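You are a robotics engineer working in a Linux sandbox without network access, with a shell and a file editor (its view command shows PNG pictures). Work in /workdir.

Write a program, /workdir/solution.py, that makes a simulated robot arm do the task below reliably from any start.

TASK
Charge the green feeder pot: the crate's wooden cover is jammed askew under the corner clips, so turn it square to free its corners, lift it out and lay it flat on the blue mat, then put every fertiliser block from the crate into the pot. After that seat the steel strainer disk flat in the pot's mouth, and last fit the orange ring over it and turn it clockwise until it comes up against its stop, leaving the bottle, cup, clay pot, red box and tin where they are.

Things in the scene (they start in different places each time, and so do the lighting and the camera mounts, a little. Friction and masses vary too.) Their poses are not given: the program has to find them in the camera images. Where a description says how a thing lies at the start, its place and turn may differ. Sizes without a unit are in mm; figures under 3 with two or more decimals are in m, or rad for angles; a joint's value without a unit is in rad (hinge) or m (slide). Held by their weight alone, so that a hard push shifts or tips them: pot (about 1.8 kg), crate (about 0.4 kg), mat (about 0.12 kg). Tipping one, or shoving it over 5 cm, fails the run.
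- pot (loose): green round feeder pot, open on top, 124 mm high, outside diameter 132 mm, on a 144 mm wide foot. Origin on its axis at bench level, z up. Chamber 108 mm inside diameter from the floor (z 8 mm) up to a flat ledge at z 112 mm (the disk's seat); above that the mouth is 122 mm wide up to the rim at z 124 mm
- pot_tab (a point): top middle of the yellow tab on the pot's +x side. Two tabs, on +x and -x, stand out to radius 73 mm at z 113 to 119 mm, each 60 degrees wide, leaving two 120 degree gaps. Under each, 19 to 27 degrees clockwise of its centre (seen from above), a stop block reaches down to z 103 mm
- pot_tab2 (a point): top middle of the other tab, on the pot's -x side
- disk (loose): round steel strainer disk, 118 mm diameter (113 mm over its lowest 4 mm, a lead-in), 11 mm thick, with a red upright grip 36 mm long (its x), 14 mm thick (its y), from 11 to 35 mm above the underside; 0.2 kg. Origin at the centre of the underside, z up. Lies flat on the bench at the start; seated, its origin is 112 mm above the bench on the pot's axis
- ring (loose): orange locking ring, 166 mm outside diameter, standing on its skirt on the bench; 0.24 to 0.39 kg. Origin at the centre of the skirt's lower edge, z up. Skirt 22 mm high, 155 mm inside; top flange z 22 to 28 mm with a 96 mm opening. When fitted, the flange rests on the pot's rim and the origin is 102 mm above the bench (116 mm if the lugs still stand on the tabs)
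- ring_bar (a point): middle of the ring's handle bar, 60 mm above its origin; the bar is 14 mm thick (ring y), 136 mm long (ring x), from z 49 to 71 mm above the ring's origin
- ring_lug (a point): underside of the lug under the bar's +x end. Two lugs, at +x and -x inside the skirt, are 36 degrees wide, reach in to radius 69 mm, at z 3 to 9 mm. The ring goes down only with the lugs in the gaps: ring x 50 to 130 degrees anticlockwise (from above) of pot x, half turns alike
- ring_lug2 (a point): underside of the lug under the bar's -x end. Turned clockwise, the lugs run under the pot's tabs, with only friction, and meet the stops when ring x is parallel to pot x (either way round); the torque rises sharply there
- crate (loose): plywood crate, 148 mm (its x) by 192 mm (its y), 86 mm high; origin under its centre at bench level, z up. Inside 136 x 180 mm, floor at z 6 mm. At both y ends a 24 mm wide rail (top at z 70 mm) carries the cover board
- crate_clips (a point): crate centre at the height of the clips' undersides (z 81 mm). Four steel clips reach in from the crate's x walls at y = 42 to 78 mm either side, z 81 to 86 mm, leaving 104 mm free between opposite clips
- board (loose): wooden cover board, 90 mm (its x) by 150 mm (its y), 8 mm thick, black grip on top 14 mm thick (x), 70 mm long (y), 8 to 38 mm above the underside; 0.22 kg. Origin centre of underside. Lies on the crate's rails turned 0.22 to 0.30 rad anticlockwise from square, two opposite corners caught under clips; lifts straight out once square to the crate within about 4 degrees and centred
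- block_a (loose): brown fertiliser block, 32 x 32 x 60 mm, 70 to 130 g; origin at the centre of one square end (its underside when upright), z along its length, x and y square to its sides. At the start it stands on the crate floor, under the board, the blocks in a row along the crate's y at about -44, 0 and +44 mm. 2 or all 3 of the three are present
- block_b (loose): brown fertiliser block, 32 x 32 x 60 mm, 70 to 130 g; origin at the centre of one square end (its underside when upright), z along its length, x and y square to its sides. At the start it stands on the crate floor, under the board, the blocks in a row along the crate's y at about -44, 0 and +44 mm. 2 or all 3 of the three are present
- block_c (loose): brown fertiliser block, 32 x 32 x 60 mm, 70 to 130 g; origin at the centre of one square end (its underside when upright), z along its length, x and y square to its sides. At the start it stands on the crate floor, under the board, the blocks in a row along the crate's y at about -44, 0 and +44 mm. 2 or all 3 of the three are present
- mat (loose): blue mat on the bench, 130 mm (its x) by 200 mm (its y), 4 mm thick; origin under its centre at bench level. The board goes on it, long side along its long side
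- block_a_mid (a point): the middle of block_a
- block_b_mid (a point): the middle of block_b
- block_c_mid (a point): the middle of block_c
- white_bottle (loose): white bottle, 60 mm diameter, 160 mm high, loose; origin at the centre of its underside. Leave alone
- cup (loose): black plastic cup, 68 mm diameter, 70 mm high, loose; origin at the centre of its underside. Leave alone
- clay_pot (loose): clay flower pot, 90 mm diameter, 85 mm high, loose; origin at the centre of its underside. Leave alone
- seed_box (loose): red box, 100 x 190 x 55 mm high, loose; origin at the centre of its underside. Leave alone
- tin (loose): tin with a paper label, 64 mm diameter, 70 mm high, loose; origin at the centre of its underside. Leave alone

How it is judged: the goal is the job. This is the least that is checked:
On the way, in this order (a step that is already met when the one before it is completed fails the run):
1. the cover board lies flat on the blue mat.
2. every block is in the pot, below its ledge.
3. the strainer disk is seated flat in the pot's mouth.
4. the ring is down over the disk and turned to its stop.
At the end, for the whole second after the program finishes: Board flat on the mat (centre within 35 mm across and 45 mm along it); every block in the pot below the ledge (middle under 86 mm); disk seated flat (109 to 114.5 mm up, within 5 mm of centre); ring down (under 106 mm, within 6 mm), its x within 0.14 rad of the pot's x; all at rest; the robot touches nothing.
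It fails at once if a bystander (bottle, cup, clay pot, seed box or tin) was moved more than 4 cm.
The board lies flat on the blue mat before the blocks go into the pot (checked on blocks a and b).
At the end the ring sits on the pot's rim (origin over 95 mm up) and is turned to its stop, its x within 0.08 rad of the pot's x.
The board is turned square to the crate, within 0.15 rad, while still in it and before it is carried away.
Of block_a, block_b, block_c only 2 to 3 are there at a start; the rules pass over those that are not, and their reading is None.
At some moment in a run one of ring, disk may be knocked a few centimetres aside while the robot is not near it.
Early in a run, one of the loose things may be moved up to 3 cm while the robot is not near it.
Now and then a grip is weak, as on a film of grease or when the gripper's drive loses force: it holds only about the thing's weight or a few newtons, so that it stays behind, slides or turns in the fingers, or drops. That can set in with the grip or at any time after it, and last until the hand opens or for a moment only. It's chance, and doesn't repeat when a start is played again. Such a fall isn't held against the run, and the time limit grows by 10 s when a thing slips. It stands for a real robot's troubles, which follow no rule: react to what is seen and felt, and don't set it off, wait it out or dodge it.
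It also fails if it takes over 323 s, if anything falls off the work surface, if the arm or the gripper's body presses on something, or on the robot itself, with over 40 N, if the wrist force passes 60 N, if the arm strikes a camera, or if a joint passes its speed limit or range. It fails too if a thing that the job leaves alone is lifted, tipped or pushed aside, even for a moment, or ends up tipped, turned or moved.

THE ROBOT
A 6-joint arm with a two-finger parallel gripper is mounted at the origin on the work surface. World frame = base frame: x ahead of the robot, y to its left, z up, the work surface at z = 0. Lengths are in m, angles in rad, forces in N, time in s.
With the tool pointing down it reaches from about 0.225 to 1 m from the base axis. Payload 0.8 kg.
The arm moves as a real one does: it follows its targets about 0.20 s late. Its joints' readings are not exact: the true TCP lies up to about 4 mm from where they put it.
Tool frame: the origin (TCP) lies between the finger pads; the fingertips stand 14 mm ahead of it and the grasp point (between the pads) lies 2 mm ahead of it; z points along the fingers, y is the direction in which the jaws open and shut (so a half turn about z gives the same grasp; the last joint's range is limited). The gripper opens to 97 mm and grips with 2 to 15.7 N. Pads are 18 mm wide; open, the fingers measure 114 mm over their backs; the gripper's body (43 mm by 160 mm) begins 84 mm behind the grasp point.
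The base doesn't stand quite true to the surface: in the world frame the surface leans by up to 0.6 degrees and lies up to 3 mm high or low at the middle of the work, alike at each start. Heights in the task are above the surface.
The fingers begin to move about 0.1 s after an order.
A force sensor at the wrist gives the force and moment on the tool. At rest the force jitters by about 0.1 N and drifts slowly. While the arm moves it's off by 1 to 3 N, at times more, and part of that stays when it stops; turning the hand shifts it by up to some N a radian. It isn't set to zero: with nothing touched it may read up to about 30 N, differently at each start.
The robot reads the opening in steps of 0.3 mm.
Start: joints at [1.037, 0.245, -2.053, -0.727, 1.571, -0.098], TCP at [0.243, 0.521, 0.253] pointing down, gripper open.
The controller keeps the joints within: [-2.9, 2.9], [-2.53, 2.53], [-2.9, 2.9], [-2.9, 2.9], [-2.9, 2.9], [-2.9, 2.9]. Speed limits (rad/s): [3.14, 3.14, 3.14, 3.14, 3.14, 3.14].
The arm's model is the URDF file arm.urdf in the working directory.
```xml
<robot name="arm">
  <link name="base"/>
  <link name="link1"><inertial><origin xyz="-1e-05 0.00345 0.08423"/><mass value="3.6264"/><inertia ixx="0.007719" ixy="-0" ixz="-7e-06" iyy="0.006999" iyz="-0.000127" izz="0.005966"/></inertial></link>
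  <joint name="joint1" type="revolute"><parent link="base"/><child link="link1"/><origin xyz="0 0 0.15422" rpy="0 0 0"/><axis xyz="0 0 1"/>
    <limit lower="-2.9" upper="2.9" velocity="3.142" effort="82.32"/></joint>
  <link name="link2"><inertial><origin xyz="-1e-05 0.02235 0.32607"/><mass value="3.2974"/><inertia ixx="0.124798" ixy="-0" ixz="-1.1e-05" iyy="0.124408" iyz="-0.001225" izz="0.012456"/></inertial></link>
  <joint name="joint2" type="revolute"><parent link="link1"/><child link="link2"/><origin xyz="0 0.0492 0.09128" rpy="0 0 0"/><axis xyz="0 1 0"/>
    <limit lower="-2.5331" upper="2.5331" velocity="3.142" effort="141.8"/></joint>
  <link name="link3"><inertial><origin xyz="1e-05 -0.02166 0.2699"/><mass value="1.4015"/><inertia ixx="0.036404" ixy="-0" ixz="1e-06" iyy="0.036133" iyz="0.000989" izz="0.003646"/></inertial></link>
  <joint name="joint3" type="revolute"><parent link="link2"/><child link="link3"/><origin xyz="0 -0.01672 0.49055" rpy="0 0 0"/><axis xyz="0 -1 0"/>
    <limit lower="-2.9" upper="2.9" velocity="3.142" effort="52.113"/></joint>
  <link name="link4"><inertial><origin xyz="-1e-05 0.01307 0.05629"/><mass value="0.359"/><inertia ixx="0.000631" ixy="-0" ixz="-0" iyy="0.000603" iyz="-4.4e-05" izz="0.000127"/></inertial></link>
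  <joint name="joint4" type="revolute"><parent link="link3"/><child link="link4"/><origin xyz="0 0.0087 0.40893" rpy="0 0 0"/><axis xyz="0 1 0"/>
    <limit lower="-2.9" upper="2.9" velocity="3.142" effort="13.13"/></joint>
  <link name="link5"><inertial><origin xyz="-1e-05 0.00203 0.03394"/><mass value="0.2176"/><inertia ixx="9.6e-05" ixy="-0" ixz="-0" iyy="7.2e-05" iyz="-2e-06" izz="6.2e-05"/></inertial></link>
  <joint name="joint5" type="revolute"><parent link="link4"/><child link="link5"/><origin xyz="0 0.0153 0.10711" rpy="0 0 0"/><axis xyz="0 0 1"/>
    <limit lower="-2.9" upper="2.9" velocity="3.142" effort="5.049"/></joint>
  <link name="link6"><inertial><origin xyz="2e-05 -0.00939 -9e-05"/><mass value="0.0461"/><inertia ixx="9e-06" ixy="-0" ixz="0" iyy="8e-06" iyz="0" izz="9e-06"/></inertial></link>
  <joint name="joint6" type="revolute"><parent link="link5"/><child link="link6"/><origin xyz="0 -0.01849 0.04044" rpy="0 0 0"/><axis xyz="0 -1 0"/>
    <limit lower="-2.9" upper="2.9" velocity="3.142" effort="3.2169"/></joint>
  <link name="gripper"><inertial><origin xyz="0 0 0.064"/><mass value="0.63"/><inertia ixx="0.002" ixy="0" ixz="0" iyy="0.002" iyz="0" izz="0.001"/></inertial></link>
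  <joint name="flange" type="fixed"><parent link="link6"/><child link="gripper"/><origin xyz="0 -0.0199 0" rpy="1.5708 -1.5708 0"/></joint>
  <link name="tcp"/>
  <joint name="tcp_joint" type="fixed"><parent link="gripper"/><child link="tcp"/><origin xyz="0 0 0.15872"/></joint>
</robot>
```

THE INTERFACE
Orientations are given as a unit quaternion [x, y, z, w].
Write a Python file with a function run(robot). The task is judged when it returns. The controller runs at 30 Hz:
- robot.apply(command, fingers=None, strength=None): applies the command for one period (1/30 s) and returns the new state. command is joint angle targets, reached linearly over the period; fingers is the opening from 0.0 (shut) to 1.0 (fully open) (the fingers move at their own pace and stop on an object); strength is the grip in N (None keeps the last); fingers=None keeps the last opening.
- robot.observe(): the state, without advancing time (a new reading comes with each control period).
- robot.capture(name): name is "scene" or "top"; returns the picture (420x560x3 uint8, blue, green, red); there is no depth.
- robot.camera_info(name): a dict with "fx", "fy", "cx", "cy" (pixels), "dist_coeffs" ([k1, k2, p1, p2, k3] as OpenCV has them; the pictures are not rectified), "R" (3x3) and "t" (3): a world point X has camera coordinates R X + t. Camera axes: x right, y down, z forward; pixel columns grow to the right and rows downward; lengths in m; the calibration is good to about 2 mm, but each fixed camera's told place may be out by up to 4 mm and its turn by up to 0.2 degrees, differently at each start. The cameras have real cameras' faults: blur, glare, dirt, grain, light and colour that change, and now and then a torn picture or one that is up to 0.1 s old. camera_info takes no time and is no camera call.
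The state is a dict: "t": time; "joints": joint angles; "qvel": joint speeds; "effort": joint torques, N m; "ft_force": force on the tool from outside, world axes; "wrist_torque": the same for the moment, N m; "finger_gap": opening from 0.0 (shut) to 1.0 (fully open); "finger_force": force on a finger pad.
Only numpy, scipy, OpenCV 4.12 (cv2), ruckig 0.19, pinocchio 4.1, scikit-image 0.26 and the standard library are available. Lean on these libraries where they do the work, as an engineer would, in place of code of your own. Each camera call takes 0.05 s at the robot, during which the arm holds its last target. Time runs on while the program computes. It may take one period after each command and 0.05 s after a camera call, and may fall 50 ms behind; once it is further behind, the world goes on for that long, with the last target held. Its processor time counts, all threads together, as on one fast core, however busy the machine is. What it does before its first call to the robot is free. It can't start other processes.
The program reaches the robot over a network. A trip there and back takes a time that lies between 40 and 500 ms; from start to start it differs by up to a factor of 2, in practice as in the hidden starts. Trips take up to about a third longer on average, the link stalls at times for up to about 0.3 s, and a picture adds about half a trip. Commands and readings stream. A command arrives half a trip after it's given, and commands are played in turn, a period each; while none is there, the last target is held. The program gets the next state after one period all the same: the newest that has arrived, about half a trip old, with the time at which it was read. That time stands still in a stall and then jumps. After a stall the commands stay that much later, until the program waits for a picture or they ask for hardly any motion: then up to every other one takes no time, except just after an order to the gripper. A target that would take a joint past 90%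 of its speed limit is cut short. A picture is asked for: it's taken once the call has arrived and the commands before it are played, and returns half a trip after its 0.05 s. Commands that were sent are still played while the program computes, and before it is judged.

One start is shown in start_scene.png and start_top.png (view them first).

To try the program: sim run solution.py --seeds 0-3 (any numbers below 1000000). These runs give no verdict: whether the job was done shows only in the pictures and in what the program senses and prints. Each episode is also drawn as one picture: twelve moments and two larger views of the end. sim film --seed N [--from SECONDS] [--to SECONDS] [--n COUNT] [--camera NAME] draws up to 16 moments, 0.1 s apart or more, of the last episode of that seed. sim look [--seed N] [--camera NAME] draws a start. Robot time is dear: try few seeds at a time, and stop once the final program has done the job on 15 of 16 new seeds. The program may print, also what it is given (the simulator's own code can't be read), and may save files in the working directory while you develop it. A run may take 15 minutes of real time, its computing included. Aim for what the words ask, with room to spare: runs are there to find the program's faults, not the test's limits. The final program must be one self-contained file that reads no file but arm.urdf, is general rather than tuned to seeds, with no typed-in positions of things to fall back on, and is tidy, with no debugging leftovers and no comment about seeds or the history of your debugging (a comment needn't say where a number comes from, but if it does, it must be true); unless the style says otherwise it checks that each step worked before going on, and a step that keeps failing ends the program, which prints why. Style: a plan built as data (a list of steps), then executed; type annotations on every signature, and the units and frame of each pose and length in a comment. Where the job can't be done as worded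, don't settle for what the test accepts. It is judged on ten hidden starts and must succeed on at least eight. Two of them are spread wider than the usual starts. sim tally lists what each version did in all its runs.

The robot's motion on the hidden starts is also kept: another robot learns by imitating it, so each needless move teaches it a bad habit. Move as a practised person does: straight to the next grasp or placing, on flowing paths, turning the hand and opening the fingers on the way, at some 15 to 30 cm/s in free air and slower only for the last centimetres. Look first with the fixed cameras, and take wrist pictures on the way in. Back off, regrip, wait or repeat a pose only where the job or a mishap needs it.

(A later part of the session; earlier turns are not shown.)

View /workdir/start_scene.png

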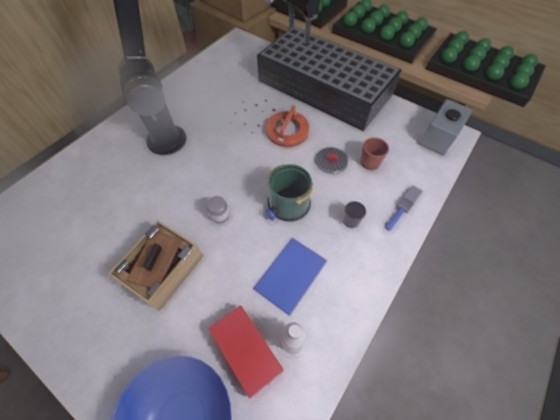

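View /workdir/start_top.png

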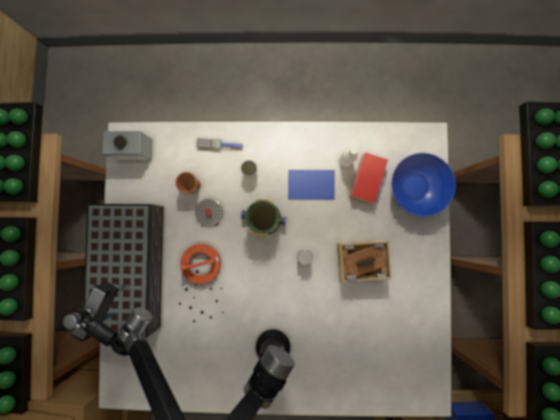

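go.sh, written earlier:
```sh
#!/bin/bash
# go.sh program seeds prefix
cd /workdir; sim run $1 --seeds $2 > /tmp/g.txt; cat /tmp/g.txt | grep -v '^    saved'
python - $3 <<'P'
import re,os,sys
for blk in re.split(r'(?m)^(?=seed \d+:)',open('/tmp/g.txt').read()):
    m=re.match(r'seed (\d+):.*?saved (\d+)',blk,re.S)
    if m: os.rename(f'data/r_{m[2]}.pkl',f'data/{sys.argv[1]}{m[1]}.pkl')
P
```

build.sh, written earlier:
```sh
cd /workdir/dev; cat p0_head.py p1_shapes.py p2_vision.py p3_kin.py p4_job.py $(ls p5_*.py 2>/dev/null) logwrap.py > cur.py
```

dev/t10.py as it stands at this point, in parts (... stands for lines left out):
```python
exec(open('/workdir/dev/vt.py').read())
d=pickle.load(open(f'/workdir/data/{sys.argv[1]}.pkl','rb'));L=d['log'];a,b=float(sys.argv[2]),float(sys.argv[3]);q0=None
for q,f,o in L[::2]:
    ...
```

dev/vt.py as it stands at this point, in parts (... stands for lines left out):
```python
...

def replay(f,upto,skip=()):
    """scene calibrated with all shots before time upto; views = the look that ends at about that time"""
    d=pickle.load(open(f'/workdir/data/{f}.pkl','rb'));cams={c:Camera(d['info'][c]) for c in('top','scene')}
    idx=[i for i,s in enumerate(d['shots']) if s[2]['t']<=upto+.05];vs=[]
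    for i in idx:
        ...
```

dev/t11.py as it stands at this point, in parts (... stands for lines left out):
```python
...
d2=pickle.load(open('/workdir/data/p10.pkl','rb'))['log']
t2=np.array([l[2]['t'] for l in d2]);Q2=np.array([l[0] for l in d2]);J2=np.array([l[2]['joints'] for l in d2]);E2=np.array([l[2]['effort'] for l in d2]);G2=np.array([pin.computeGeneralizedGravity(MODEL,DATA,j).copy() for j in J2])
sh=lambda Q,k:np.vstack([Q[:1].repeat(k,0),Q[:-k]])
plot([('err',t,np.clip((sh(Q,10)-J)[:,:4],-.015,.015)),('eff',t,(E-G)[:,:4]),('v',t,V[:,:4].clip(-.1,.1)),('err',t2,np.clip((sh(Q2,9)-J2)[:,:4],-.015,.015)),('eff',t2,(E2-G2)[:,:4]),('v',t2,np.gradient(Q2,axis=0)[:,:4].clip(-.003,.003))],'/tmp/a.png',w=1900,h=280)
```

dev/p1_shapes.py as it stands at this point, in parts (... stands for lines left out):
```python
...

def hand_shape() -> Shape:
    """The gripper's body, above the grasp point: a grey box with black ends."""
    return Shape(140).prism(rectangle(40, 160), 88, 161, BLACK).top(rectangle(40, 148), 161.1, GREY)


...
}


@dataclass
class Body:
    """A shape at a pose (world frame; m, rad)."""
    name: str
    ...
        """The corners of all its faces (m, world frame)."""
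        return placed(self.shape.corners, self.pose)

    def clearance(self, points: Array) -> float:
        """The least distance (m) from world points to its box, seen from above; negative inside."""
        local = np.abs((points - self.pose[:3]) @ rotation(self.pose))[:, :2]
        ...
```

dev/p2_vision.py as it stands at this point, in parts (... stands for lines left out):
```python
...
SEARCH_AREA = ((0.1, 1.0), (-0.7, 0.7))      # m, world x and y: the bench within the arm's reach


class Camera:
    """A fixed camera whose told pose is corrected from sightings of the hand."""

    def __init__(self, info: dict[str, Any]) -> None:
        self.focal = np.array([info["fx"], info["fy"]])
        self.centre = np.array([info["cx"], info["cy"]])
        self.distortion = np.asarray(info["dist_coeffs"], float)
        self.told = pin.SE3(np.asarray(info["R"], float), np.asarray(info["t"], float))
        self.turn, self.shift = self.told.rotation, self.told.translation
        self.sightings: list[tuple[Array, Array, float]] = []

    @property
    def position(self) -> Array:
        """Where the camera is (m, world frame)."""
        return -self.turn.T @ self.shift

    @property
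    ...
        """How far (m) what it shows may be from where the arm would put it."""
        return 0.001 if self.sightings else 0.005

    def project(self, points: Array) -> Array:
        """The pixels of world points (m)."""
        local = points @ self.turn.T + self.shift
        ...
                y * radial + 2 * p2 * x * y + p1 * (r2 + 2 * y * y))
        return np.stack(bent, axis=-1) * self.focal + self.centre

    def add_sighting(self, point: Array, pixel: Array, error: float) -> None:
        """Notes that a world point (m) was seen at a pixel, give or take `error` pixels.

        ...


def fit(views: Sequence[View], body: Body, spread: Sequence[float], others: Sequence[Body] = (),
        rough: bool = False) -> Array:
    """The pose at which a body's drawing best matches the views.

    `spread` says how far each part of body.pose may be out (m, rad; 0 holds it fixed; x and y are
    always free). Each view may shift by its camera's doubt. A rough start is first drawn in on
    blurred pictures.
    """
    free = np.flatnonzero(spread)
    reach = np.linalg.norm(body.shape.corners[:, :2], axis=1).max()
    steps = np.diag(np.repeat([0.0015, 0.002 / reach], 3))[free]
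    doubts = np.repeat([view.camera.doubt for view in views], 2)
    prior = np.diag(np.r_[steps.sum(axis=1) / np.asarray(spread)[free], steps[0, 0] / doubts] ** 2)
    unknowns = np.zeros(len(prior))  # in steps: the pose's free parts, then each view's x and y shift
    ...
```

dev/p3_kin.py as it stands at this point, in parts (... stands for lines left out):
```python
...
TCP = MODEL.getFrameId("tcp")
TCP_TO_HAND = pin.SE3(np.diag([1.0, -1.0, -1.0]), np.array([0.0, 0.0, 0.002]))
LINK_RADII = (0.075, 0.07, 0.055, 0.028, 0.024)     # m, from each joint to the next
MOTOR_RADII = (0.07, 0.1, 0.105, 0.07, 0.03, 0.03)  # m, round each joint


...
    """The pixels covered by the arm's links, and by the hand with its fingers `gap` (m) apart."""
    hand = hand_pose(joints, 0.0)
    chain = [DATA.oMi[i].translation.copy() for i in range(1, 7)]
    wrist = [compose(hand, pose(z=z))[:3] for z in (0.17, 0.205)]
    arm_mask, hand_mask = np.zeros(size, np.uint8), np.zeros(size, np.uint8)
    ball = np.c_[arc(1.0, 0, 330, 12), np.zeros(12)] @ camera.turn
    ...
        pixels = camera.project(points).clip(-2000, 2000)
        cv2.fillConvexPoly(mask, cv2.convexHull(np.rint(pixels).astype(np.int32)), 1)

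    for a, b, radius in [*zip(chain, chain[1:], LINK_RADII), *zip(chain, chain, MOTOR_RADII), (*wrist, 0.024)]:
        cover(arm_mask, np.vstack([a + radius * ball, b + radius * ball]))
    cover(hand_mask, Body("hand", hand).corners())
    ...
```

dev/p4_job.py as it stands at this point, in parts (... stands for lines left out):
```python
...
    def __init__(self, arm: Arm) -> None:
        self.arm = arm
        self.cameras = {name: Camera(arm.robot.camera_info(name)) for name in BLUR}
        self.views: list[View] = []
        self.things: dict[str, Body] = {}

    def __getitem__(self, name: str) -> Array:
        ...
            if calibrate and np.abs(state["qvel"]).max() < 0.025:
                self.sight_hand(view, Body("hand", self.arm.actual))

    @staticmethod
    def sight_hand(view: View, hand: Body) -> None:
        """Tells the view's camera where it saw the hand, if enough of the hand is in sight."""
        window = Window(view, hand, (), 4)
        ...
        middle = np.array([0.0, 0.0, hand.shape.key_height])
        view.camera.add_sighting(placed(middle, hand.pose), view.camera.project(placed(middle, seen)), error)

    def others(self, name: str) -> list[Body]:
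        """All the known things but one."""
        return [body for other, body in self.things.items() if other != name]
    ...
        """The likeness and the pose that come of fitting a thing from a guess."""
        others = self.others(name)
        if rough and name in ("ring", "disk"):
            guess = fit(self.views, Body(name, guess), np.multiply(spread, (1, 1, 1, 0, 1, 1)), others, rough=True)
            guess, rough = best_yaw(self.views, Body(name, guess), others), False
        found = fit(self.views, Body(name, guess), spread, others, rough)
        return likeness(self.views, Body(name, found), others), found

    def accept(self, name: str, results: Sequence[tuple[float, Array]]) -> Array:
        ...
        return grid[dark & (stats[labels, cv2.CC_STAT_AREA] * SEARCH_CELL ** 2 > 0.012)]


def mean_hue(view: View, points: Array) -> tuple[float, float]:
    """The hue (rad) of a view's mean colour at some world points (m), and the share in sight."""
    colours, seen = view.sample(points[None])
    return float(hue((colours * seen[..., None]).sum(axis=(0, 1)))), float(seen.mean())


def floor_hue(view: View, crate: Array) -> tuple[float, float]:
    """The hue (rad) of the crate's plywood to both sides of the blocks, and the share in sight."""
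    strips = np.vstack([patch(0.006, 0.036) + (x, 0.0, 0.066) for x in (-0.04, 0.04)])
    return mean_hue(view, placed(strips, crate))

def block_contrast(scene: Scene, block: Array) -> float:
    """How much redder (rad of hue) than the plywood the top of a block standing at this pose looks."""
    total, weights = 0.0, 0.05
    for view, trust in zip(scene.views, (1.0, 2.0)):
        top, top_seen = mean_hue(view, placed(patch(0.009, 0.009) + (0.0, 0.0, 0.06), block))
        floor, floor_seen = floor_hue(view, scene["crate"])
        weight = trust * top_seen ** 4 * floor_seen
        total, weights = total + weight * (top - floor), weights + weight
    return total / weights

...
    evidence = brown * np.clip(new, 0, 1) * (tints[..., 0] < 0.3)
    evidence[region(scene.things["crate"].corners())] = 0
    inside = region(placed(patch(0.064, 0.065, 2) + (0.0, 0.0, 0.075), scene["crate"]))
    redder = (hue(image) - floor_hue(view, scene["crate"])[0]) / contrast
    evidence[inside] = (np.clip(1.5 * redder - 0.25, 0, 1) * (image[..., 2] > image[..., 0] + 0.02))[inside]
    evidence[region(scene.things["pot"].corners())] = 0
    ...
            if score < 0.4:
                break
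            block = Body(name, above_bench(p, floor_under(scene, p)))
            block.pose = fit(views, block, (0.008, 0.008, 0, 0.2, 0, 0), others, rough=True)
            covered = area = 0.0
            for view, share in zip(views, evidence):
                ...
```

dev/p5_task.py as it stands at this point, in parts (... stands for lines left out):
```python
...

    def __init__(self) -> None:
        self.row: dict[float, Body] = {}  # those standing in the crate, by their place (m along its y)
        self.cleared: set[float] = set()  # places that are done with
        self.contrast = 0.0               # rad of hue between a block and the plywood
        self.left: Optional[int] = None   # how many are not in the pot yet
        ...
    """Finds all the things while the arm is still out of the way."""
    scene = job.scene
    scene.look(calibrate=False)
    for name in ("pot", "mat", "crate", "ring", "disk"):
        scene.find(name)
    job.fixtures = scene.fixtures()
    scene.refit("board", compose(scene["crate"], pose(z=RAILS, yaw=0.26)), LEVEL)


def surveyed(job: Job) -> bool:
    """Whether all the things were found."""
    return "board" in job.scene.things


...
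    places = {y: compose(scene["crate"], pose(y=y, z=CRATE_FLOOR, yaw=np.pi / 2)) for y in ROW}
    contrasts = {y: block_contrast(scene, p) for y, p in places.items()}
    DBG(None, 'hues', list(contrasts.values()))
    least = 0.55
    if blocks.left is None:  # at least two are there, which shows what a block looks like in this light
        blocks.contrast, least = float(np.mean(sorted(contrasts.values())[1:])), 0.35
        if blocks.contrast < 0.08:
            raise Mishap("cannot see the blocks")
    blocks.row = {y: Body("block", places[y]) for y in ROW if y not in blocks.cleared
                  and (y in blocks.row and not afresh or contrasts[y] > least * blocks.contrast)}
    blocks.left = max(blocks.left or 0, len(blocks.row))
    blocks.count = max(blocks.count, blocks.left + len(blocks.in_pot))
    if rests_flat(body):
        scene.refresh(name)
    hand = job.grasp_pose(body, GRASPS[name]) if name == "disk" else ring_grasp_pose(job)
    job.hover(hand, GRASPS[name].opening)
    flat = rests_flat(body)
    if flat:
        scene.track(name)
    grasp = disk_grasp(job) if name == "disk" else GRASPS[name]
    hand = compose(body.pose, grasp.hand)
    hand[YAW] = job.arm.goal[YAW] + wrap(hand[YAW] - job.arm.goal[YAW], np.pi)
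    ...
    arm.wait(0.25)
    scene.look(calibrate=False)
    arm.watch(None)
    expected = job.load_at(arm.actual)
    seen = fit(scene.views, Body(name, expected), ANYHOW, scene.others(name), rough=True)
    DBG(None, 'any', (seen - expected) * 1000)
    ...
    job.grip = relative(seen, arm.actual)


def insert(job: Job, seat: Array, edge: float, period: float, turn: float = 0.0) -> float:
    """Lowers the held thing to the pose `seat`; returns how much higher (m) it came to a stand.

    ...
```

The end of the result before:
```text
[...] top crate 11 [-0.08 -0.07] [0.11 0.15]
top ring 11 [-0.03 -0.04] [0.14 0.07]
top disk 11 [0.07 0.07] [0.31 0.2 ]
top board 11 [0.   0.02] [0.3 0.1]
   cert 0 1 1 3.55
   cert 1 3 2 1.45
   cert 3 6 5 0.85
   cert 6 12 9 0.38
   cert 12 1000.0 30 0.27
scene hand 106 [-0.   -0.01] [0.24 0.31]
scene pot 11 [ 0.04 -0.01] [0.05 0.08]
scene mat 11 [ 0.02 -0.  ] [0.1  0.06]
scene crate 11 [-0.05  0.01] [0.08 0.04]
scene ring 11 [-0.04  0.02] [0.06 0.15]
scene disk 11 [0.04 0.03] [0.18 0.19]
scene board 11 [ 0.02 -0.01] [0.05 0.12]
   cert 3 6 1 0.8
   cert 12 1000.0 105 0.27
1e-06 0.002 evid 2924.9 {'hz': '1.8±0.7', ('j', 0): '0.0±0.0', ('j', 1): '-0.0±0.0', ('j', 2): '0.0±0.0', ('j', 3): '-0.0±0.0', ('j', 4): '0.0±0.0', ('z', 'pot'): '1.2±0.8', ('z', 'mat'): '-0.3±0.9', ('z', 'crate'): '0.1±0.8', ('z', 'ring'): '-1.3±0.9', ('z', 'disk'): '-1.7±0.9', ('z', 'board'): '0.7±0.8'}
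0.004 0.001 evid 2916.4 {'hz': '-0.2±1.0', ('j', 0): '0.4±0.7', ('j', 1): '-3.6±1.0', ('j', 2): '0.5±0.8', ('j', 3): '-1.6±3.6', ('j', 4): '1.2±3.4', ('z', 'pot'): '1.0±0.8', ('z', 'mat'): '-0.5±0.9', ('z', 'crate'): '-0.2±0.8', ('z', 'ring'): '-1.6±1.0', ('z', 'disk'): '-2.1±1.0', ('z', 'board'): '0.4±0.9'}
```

```bash
cd /workdir; cat > dev/t17.py <<'E'
exec(open('/workdir/dev/vt.py').read())
S=[]
for f in('f1','f9','f10','f11','p7','p21','b0','b8','b12','b13'):
    d=pickle.load(open(f'/workdir/data/{f}.pkl','rb'))
    for i,(c,im,st) in enumerate(d['shots']):
        if st['t']<1.5 or np.abs(st['qvel']).max()>.025 or (f[0]=='f' and i%4<2): continue
        v,h=runviews(d,i);b=Body('hand',h);w=Window(v,b,(),4)
        if w.in_sight(h)>.5: p=fit([v],b,(.02,.02,0,0,0,0),rough=True);S.append([v,p,Window(v,Body('hand',p),(),6)])
print(len(S))
def cost(x):
    SHAPES['hand']=Shape(140).prism(rectangle(x[0],x[1]),x[2],161,BLACK).top(rectangle(x[0],x[3]),161.1,GREY)
    tot=0
    for v,p,w in S:
        q=fit([v],Body('hand',p),(.02,.02,0,0,0,0));w.equations(q,np.eye(6)[:1]*.001,0.);tot+=w.debug[3]
    return tot
x=np.array([40,160,88,148.]);best=cost(x)
for st in (2,1):
    for k in range(4):
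        for sg in (1,-1):
            while True:
                y=x.copy();y[k]+=sg*st;c=cost(y)
                if c<best: best,x=c,y
                else: break
    print(x,best)
d=pickle.load(open('/workdir/data/f11.pkl','rb'))
ims=[]
for i,(c,im,st) in enumerate(d['shots']):
    if 29<st['t']<29.6 or 21<st['t']<21.5:
        v,h=runviews(d,i);im=im.copy();im[(v.arm_mask|v.hand_mask)>0,1]=255;ims.append(im)
cv2.imwrite('/tmp/a.png',np.vstack([np.hstack(ims[:2]),np.hstack(ims[2:4])]))
E
python dev/t17.py
```

View /tmp/a.png

```text
74
[ 40. 158.  90. 148.] 193707.36572265625
[ 41. 157.  91. 148.] 193106.4574584961
```

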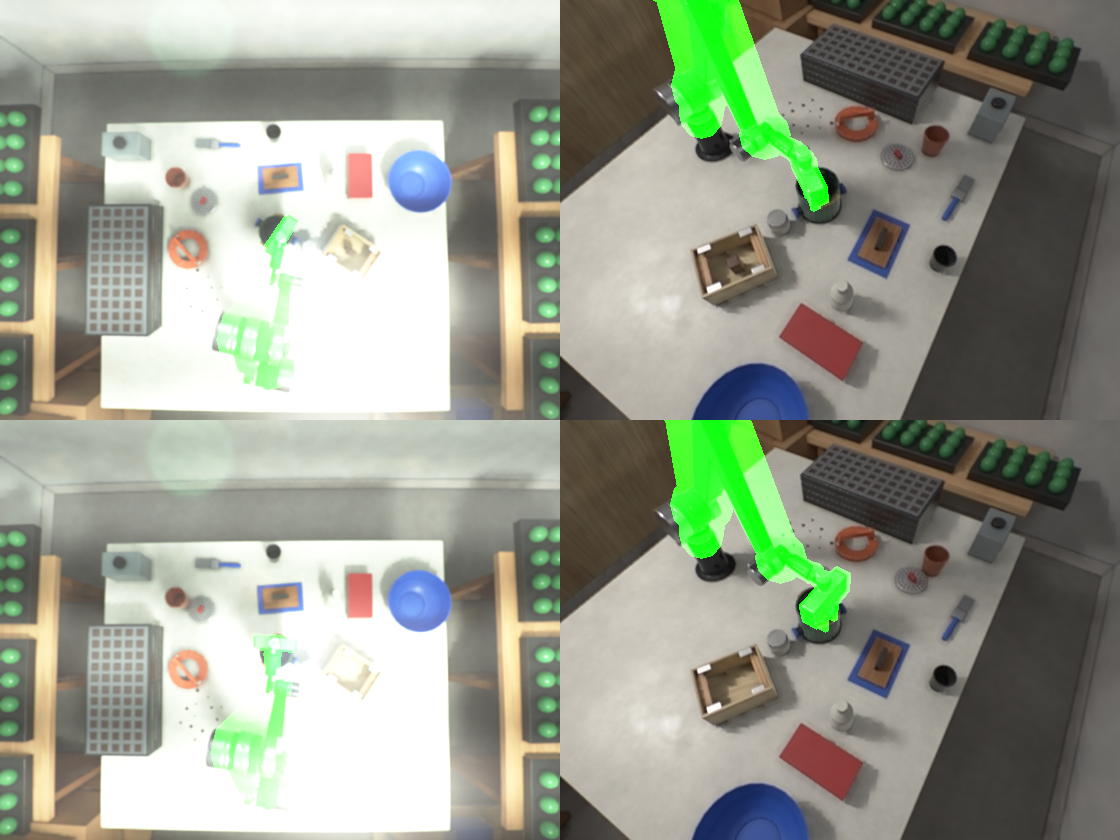

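```bash
cd /workdir; cat > dev/ed.py <<'E'
def sub(f,*pairs):
    f='/workdir/dev/'+f;s=open(f).read()
    for a,b in pairs:
        assert a in s,(f,a)
        s=s.replace(a,b)
    open(f,'w').write(s)
def cut(f,a,b,new):
    f='/workdir/dev/'+f;s=open(f).read();i=s.index(a);j=s.index(b,i);open(f,'w').write(s[:i]+new+s[j:])
E
python - <<'E'
import sys;sys.path.insert(0,'/workdir/dev')
from ed import *
sub('p1_shapes.py',("Shape(140).prism(rectangle(40, 160), 88, 161, BLACK).top(rectangle(40, 148), 161.1, GREY)","Shape(130).prism(rectangle(41, 158), 92, 162.5, BLACK).top(rectangle(41, 148), 162.6, GREY)"))
cut('p2_vision.py','    def add_sighting','@dataclass\nclass View','''    def correct(self, correction: Array) -> None:
        """Sets the camera's pose to the told one moved by a twist, in units of CAMERA_ERROR."""
        moved = pin.exp6(correction * CAMERA_ERROR) * self.told
        self.correction, self.turn, self.shift = correction, moved.rotation, moved.translation

    def sensitivity(self, point: Array) -> Array:
        """How far (m, world x and y) a point seems to move for each unit of correction it lacks."""
        present, pixel = self.correction, self.project(point)
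        by_place = (self.project(point + np.eye(3)[:2] * 0.001) - pixel).T / 0.001
        by_correction = []
        for step in np.eye(6):
            self.correct(present + step)
            by_correction.append(self.project(point) - pixel)
        self.correct(present)
        return np.linalg.solve(by_place, np.transpose(by_correction))


class Calibration:
    """Corrects the cameras so that they agree with each other and with the arm."""

    def __init__(self, cameras: Sequence[Camera]) -> None:
        self.cameras = list(cameras)
        self.rows = np.zeros((0, 6 * len(cameras)))
        self.values = np.zeros(0)

    def add(self, point: Array, signs: dict[Camera, float], offset: Array, error: float) -> None:
        """Takes in a sighting near a world point (m), good to `error` (m), and corrects the cameras.

        `offset` (m, world x and y) is the sum, with the given signs, of how far from its true
        place each camera saw the point.
        """
        rows = np.hstack([signs.get(camera, 0.0) * camera.sensitivity(point) for camera in self.cameras])
        corrections = np.concatenate([camera.correction for camera in self.cameras])
        self.rows = np.vstack([self.rows, rows / error])
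        self.values = np.append(self.values, (offset + rows @ corrections) / error)
        weights = np.ones(len(self.values))
        for _ in range(5):
            weighted = self.rows.T * weights
            corrections = np.linalg.solve(weighted @ self.rows + np.eye(len(corrections)), weighted @ self.values)
            weights = 1 / (1 + ((self.values - self.rows @ corrections) / 2) ** 2)
        for camera, correction in zip(self.cameras, np.split(corrections, len(self.cameras))):
            camera.correct(correction)


''')
cut('p2_vision.py','        self.turn, self.shift = self.told.rotation','\n    @property\n    def position','        self.correct(np.zeros(6))\n')
cut('p2_vision.py','    @property\n    def doubt','    def project','')
sub('p2_vision.py',("        rough: bool = False) -> Array:\n    \"\"\"The pose at which","        rough: bool = False, doubt: float = 0.001) -> Array:\n    \"\"\"The pose at which"),
("Each view may shift by its camera's doubt.","Each view may be out by `doubt` (m)."),("np.repeat([view.camera.doubt for view in views], 2)","np.full(2 * len(views), doubt)"),
("A fixed camera whose told pose is corrected from sightings of the hand.","A fixed camera."),
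("\n\nclass Camera:","\nCAMERA_ERROR = np.repeat([0.003, 0.0025], 3)  # m and rad: how far a camera's told pose may be out\n\n\nclass Camera:"))
sub('p3_kin.py',('''    wrist = [compose''','''    motors = [(chain[i], chain[i] + reach * DATA.oMi[i + 1].rotation[:, 1], radius)
              for i, reach, radius in ((2, 0.1, 0.075), (3, -0.07, 0.045))]
    wrist = [compose'''),("*zip(chain, chain, MOTOR_RADII), ","*zip(chain, chain, MOTOR_RADII), *motors, "),("(0.07, 0.1, 0.105, 0.07, 0.03, 0.03)","(0.07, 0.1, 0.095, 0.055, 0.03, 0.03)"))
cut('p4_job.py','    @staticmethod\n    def sight_hand','    def others','''    def sight_hand(self, view: View, hand: Body) -> None:
        """Corrects the cameras by where a view shows the hand, if enough of it is in sight."""
        window = Window(view, hand, (), 4)
        if window.in_sight(hand.pose) < 0.4:
            return
        seen = fit([view], hand, (0.008, 0.008, 0, 0, 0, 0), rough=self.hand_sightings < 2)
        certainty = np.linalg.eigvalsh(window.equations(seen, np.eye(6)[:2] * 0.0015, 0.0)[0])[0]
        DBG(None, 'hand', (seen - hand.pose)[:2] * 1000, certainty)
        self.calibration.add(hand.landmark(), {view.camera: 1.0}, (seen - hand.pose)[:2], 0.0008 + 0.009 / max(certainty, 0.1))
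        self.hand_sightings += 1

    def tie_views(self, name: str) -> None:
        """Corrects the cameras so that both show a thing at rest in the same place."""
        body = self.things[name]
        first, second = (fit([view], body, (0.02, 0.02, 0, 0.1, 0, 0), self.others(name)) for view in self.views)
        self.calibration.add(body.landmark(), dict(zip(self.cameras.values(), (1.0, -1.0))), (first - second)[:2], 0.0008)
        self.doubt = 0.001

''')
sub('p1_shapes.py',("    def clearance(",'''    def landmark(self) -> Array:
        """The point (m, world frame) about which most of what is seen of it lies."""
        return placed(np.array([0.0, 0.0, self.shape.key_height]), self.pose)

    def clearance('''))
sub('p4_job.py',("        self.views: list[View] = []\n","        self.calibration = Calibration(list(self.cameras.values()))\n        self.doubt = 0.005  # m: how far the two cameras may disagree\n        self.hand_sightings = 0\n        self.views: list[View] = []\n"),
("others, rough=True)\n            guess, rough","others, True, self.doubt)\n            guess, rough"),("spread, others, rough)\n        return likeness","spread, others, rough, self.doubt)\n        return likeness"),
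('''The hue (rad) of a view's mean colour at some world points (m), and the share in sight."""
    colours, seen = view.sample(points[None])
    return float(hue((colours * seen[..., None]).sum(axis=(0, 1)))), float(seen.mean())''','''A view's mean colour at some world points (m), and the share of them in sight."""
    colours, seen = view.sample(points[None])
    return (colours * seen[..., None]).sum(axis=(0, 1)) / (seen.sum() + 1e-6), float(seen.mean())'''),
("def mean_hue(view: View, points: Array) -> tuple[float, float]","def mean_colour(view: View, points: Array) -> tuple[Array, float]"),
("def floor_hue(view: View, crate: Array) -> tuple[float, float]","def plywood_colour(view: View, crate: Array) -> tuple[Array, float]"),("The hue (rad) of the crate's plywood","The colour of the crate's plywood"),
("mean_hue(","mean_colour("),('floor_hue(view, scene["crate"])[0])','hue(plywood_colour(view, scene["crate"])[0]))'),("floor_hue(","plywood_colour("),
('''        weight = trust * top_seen ** 4 * floor_seen
        total, weights = total + weight * (top - floor), weights + weight''','''        vividness = np.clip((floor[2] - floor[0] - 0.04) / 0.12, 0, 1) ** 2  # glare washes hues out
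        weight = trust * top_seen ** 4 * floor_seen * vividness
        total, weights = total + weight * float(hue(top) - hue(floor)), weights + weight'''),("total, weights = 0.0, 0.05","total, weights = 0.0, 0.02"))
sub('p5_task.py',('''    for name in ("pot", "mat", "crate", "ring", "disk"):
        scene.find(name)
    job.fixtures = scene.fixtures()
    scene.refit("board", compose(scene["crate"], pose(z=RAILS, yaw=0.26)), LEVEL)
''','''    for name in ("pot", "mat", "crate"):
        scene.find(name)
    scene.refit("board", compose(scene["crate"], pose(z=RAILS, yaw=0.26)), LEVEL)
    for name in ("pot", "mat", "crate"):
        scene.tie_views(name)
    scene.find("ring")
    scene.tie_views("ring")
    scene.find("disk")
    job.fixtures = scene.fixtures()
'''),('return "board" in job.scene.things','return "disk" in job.scene.things'),
("        self.cleared: set","        self.seen: dict[float, list[float]] = {y: [] for y in ROW}  # each place's contrasts so far\n        self.cleared: set"),
('''    least = 0.55
    if blocks.left is None:''','''    for y, contrast in contrasts.items():
        blocks.seen[y] = [contrast] if afresh or blocks.left is None else blocks.seen[y] + [contrast]
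    if blocks.left is None:'''),("blocks.contrast, least = float(np.mean(sorted(contrasts.values())[1:])), 0.35","blocks.contrast = float(np.mean(sorted(contrasts.values())[1:]))"),
("    blocks.row = {y: Body","    least = (0.55 if afresh else 0.36) * blocks.contrast\n    blocks.row = {y: Body"),("contrasts[y] > least * blocks.contrast","np.mean(blocks.seen[y]) > least"),
('''    job.hover(hand, GRASPS[name].opening)
    flat = rests_flat(body)
    if flat:
        scene.track(name)
''','''    flat, before, clearer = rests_flat(body), body.pose, scene.views
    job.hover(hand, GRASPS[name].opening)
    if flat and apart(scene.track(name), before) < 0.004:
        body.pose = fit(clearer + scene.views, Body(name, before), LEVEL, scene.others(name))
'''))
cut('p5_task.py','    expected = job.load_at(arm.actual)','def insert','''    expected, others = Body(name, job.load_at(arm.actual)), scene.others(name)
    # The disk is half hidden and often glares, so its pictures count for less than the ring's.
    spread, doubt = (0.001, 0.002) if name == "disk" else (0.002, 0.001)
    seen = fit(scene.views, expected, (spread, spread, 0.01, 0, 0.05, 0.05), others, True, doubt)
    DBG(None, 'any', (seen - expected.pose) * 1000)
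    if abs(seen[Z] - expected.pose[Z]) > 0.005 or np.linalg.norm((seen - expected.pose)[TILT]) > 0.1:
        seen = fit(scene.views, Body(name, seen), (0.005, 0.005, 0.005, 0, 0.1, 0.1), others, False, doubt)
    elif job.aim.any():
        return
    else:
        seen = fit(scene.views, expected, (spread, spread, 0, 0, 0, 0), others, False, doubt)
    DBG(None, 'lev', (seen - expected.pose) * 1000, relative(expected.pose, seen)[:2] * 1000, 'raw', *[relative(expected.pose, fit([v], expected, (.01, .01, 0, 0, 0, 0), others))[:2] * 1000 for v in scene.views])
    job.grip = relative(seen, arm.actual)


''')
E
sh dev/build.sh; dev/go.sh dev/cur.py 9-12 f | grep -v -E ' (crate|mat|hand|pot|took) '
```

```text
seed 9: ran (72.8 s, 1.97 s of it while the program computed)
  peaks (forces smoothed over 0.04 s; joint_speed as a share of its limit): {'wrist_N': 22.21, 'joint_speed': 0.43}
  printed:
    0.65 board 0.9519 [0.4175, -0.384, 0.0682, 0.3325, 0.004, 0.0085]
    0.88 ring 0.8837 [0.4484, 0.2954, 0.0006, 0.4002, 0.004, 0.0085]
    1.02 disk 0.6613 [0.6702, 0.2503, -0.0014, 1.7286, 0.004, 0.0085]
    5.72 board 0.966 [0.4157, -0.3863, 0.0682, 0.3205, 0.004, 0.0085]
    11.92 board 0.9452 [0.6069, -0.1867, -0.0011, 0.0159, -0.0359, -0.0457]
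    12.07 hues [0.531, 0.0385, 0.4749]
    20.55 hues [0.0596, 0.0605, 0.6219]
    25.0 s, put the blocks into the pot: the fingers missed the block
    28.33 hues [0.0516, 0.0205, 0.5759]
    37.15 hues [0.0709, 0.0332, -0.0016]
    41.8 s, put the blocks into the pot: the fingers missed the block
    45.20 hues [0.0589, 0.0111, 0.0269]
    47.71 disk 0.6029 [0.616, 0.2942, -0.0014, 1.7379, 0.004, 0.0085]
    49.85 disk 0.5961 [0.6158, 0.2946, -0.0008, 1.7282, 0.004, 0.0085]
    54.25 any [-0.0141, -0.1104, 5.7501, 0.0, 44.7642, 34.6325]
    54.30 lev [0.1302, -0.4951, 8.0278, 0.0, 50.3697, 28.9153] [-0.4661, 0.0188] raw [1.6628, -0.8987] [-0.5954, 0.0791]
    56.21 contact 0.0104 [-0.8353, -5.1903, 6.7728] [-0.8734, 0.4362, 0.016]
    56.2 s, seat the disk: the disk caught on the pot
    57.58 any [0.1596, -0.3883, 4.8932, 0.0, -52.8701, -31.4143]
    59.09 contact 0.0179 [-7.0713, -2.3705, 10.5389] [-0.4683, 0.9142, -0.031]
    59.1 s, seat the disk: the disk caught on the pot
    60.51 any [0.2571, -0.0056, 3.0209, 0.0, 16.6721, -55.0241]
    62.44 contact 0.0087 [-8.8077, -0.8517, 19.3807] [-0.3457, 1.9384, -0.0871]
    62.4 s, seat the disk: the disk caught on the pot
    63.86 any [0.1016, 0.0141, 0.6879, 0.0, 7.1356, -20.7723]
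    65.75 contact 0.0081 [-9.4783, -0.1139, 20.3139] [-0.2743, 2.0197, -0.0818]
    65.8 s, seat the disk: the disk caught on the pot
    67.19 any [0.0974, -0.0745, 6.229, 0.0, 9.1733, -34.3208]
    67.24 lev [0.2631, 0.1872, 7.0763, 0.0, -14.5226, -13.4528] [0.1768, -0.2326] raw [5.3463, -0.0791] [0.2479, -0.0604]
    68.64 contact 0.0216 [-6.37, -0.208, 8.721] [-0.1229, 0.9294, -0.0424]
    68.6 s, seat the disk: the disk caught on the pot
    69.99 any [0.1709, -1.6319, 1.0911, 0.0, -152.0956, -52.5371]
    70.04 lev [-0.1884, -4.1518, 2.5488, 0.0, -121.0303, -22.2411] [-4.0386, 0.9405] raw [0.9685, 1.1268] [-0.3094, -0.1151]
    71.35 contact 0.0219 [-6.0445, -4.6858, 12.0107] [-0.4994, 0.8641, 0.0938]
    71.3 s, seat the disk: the disk caught on the pot
    Stopped: could not seat the disk: the disk caught on the pot.
seed 10: stopped at 70.80 s: the force at the wrist passed 60 N (70.8 s, 2.82 s of it while the program computed)
  peaks (forces smoothed over 0.04 s; joint_speed as a share of its limit): {'wrist_N': 61.5, 'joint_speed': 0.41}
  printed:
    0.62 board 0.9725 [0.5308, -0.3184, 0.0675, 0.4138, 0.004, 0.0085]
    0.80 ring 0.9623 [0.3804, 0.3209, 0.0014, 0.3947, 0.004, 0.0085]
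    0.86 disk 0.7909 [0.5742, 0.3029, -0.0003, 2.6642, 0.004, 0.0085]
    5.54 board 0.9702 [0.5315, -0.3188, 0.0675, 0.4022, 0.004, 0.0085]
    11.71 board 0.9542 [0.7036, -0.1515, 0.0031, 0.0297, 0.0184, -0.0196]
    11.82 hues [0.4308, -0.0029, 0.3908]
    19.51 hues [0.0149, -0.0163, 0.4303]
    23.5 s, put the blocks into the pot: the fingers missed the block
    26.98 hues [0.0087, 0.0009, 0.4219]
    35.38 hues [0.0225, -0.0124, -0.0076]
    44.2 s, put the blocks into the pot: the fingers missed the block
    47.89 hues [0.0019, -0.0059, 0.0029]
    50.23 disk 0.7771 [0.5733, 0.3014, -0.0003, 2.6889, 0.004, 0.0085]
    52.43 disk 0.6431 [0.5746, 0.2981, -0.0003, 2.6547, 0.004, 0.0085]
    57.04 any [-0.5378, 0.7204, 1.2337, 0.0, -2.0308, 6.1999]
    57.04 lev [-0.5803, 0.8784, 0.0, 0.0, 0.0, 0.0] [1.0487, -0.0917] raw [3.2336, -1.3619] [3.0192, 0.8499]
    59.04 contact 0.0067 [0.1266, -3.6401, 4.6277] [-0.4568, -0.008, -0.0181]
    59.0 s, seat the disk: the disk caught on the pot
    60.47 any [-0.9731, 0.8766, 1.6053, 0.0, 25.069, 56.6436]
    62.58 contact 0.0034 [-0.139, 0.5212, 3.9879] [-0.0578, -0.1021, 0.0116]
    63.28 disk 0.6113 [0.5459, 0.0131, 0.1182, 2.3008, 0.0123, 0.0138]
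    63.28 rel [0.7357, 2.6316, 119.5149, -487.9947, -5.9458, -7.7888]
    63.2 s, seat the disk: the disk does not lie flat on the ledge
    68.82 disk 0.6966 [0.5503, 0.0281, -0.0269, 2.2456, 0.1685, 0.1989]
seed 11: ran (111.04 s, 5.86 s of it while the program computed)
  peaks (forces smoothed over 0.04 s; joint_speed as a share of its limit): {'wrist_N': 58.7, 'joint_speed': 0.58}
  printed:
    0.69 board 0.9035 [0.3899, -0.3273, 0.0687, 2.8058, 0.004, 0.0085]
    0.84 ring 0.9629 [0.4006, 0.3582, 0.0013, 0.7488, 0.004, 0.0085]
    0.94 disk 0.8258 [0.6078, 0.2975, -0.0007, 2.6083, 0.004, 0.0085]
    5.75 board 0.9318 [0.3931, -0.324, 0.0686, 2.8087, 0.004, 0.0085]
    12.63 board 0.9271 [0.7095, -0.032, -0.0039, 3.2164, -0.0198, 0.0369]
    12.75 hues [0.5932, 0.447, -0.1216]
    21.52 hues [-0.0354, 0.464, -0.1083]
    25.5 s, put the blocks into the pot: the fingers missed the block
    28.80 hues [-0.0527, 0.4657, -0.125]
    36.31 hues [0.0087, -0.0345, -0.0673]
    40.3 s, put the blocks into the pot: the fingers missed the block
    43.54 hues [0.0228, -0.0353, -0.0809]
    45.98 disk 0.7936 [0.6618, 0.311, -0.0007, 2.69, 0.004, 0.0085]
    48.42 disk 0.6874 [0.6609, 0.3115, -0.0011, 2.6557, 0.004, 0.0085]
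    53.36 any [0.0715, -0.3975, 2.1431, 0.0, -59.382, -42.0175]
    53.36 lev [-0.1699, -0.0314, 0.0, 0.0, 0.0, 0.0] [0.0837, 0.1512] raw [-1.1432, 1.3835] [1.6242, 0.0572]
    56.18 disk 0.7481 [0.4768, -0.0151, 0.1076, 2.2404, -0.2183, 0.0067]
    56.18 rel [1.0691, 0.874, 108.4445, -422.8354, 196.4818, 103.977]
    56.1 s, seat the disk: the disk does not lie flat on the ledge
    61.13 disk 0.8734 [0.3139, 0.3833, 0.0145, 1.2022, 0.6474, 0.5823]
    66.7 s, seat the disk: met something on the way
    72.61 disk 0.7669 [0.4766, -0.014, 0.1098, 2.3303, -0.1458, 0.0186]
    82.24 any [0.3569, -0.7893, 1.0111, 0.0, -7.412, -24.2834]
    82.24 lev [0.1535, -0.6034, 0.0, 0.0, 0.0, 0.0] [-0.5436, 0.3036] raw [-1.8419, 2.4673] [-1.1868, -0.3784]
    84.19 contact 0.0077 [-7.2107, 2.6989, 10.9681] [0.5077, 1.1006, -0.0175]
    84.2 s, seat the disk: the disk caught on the pot
    85.62 any [0.5747, -1.158, -2.1625, 0.0, -89.7364, -61.3028]
    85.62 lev [2.1252, -3.4964, -1.8553, 0.0, -91.1092, -57.4081] [-4.0167, 0.8545] raw [-5.5861, 4.1048] [-0.7005, -0.8948]
    88.32 disk 0.7469 [0.4769, -0.0157, 0.114, 2.4979, -0.1153, -0.0541]
    88.32 rel [0.7175, 1.3461, 114.7777, -164.7279, 77.0162, 110.4938]
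    88.3 s, seat the disk: the disk does not lie flat on the ledge
    93.41 disk 0.7457 [0.4767, -0.0141, 0.1088, 2.4536, -0.1572, -0.0052]
    103.44 any [-0.0593, -0.3411, -4.0788, 0.0, 0.3591, 10.0935]
    103.44 lev [0.2161, -0.6993, 0.0, 0.0, 0.0, 0.0] [-0.6113, 0.4026] raw [-2.566, 3.51] [-1.0545, -0.2178]
    105.33 contact 0.0082 [-5.6353, 2.7172, 9.2475] [0.4613, 0.8007, 0.0074]
    105.3 s, seat the disk: the disk caught on the pot
    106.78 any [0.5145, -1.0357, -2.4062, 0.0, -63.8499, -38.7405]
    108.92 contact 0.0028 [-4.9101, 2.035, 7.543] [0.2736, 0.6721, 0.0053]
    109.61 disk 0.743 [0.4781, -0.017, 0.1169, 2.3916, -0.1478, -0.0503]
    109.61 rel [-0.9221, 2.0057, 117.7036, -271.2259, 107.6597, 122.1583]
    109.6 s, seat the disk: the disk does not lie flat on the ledge
    Stopped: could not seat the disk: the disk does not lie flat on the ledge.
seed 12: ran (99.55 s, 1.77 s of it while the program computed)
  peaks (forces smoothed over 0.04 s; joint_speed as a share of its limit): {'wrist_N': 7.53, 'joint_speed': 0.67}
  printed:
    0.66 board 0.9732 [0.3787, -0.3696, 0.0686, 0.1908, 0.004, 0.0085]
    0.83 ring 0.9792 [0.5375, 0.2741, -0.0001, 0.4624, 0.004, 0.0085]
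    0.92 disk 0.8529 [0.3475, 0.3184, 0.0016, 2.0081, 0.004, 0.0085]
    5.58 board 0.9748 [0.3786, -0.3702, 0.0686, 0.1959, 0.004, 0.0085]
    12.37 board 0.9615 [0.6557, -0.0757, -0.0017, 0.0868, -0.0699, -0.0313]
    12.46 hues [0.433, 0.4389, 0.4525]
    20.77 hues [-0.0357, 0.4726, 0.4979]
    24.8 s, put the blocks into the pot: the fingers missed the block
    28.07 hues [-0.0356, 0.4627, 0.4958]
    31.8 s, put the blocks into the pot: the grip is weak
    35.10 hues [-0.0283, 0.4833, 0.491]
    42.96 hues [-0.0391, 0.0454, 0.5735]
    51.7 s, put the blocks into the pot: the fingers missed the block
    55.03 hues [-0.0349, 0.0145, 0.5504]
    63.13 hues [-0.0283, -0.0166, 0.0179]
    72.1 s, put the blocks into the pot: the fingers missed the block
    75.53 hues [-0.0069, -0.0041, 0.0716]
    77.9 s, put the blocks into the pot: cannot find a fallen block
    80.30 hues [-0.006, -0.0361, 0.0758]
    83.03 cand block 0.414 [0.3163, -0.4129, 0.0049, -0.0227] 0.1653 -116.1154
    83.03 cand lying block 0.4092 [0.347, -0.4519, 0.0047, -0.0873] 0.2472 -32.8545
    82.9 s, put the blocks into the pot: cannot find a fallen block
    85.38 hues [-0.0309, -0.012, 0.0291]
    88.0 s, put the blocks into the pot: cannot find a fallen block
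    90.40 hues [-0.0147, -0.0578, 0.0849]
    93.0 s, put the blocks into the pot: cannot find a fallen block
    95.41 hues [-0.013, -0.006, 0.0623]
    98.0 s, put the blocks into the pot: cannot find a fallen block
    Stopped: could not put the blocks into the pot: cannot find a fallen block.
seed 9 drawn, picture: /workdir/pics/film_61_9.png
seed 10 drawn, picture: /workdir/pics/film_61_10.png
seed 11 drawn, picture: /workdir/pics/film_61_11.png
seed 12 drawn, picture: /workdir/pics/film_61_12.png
4 run
```

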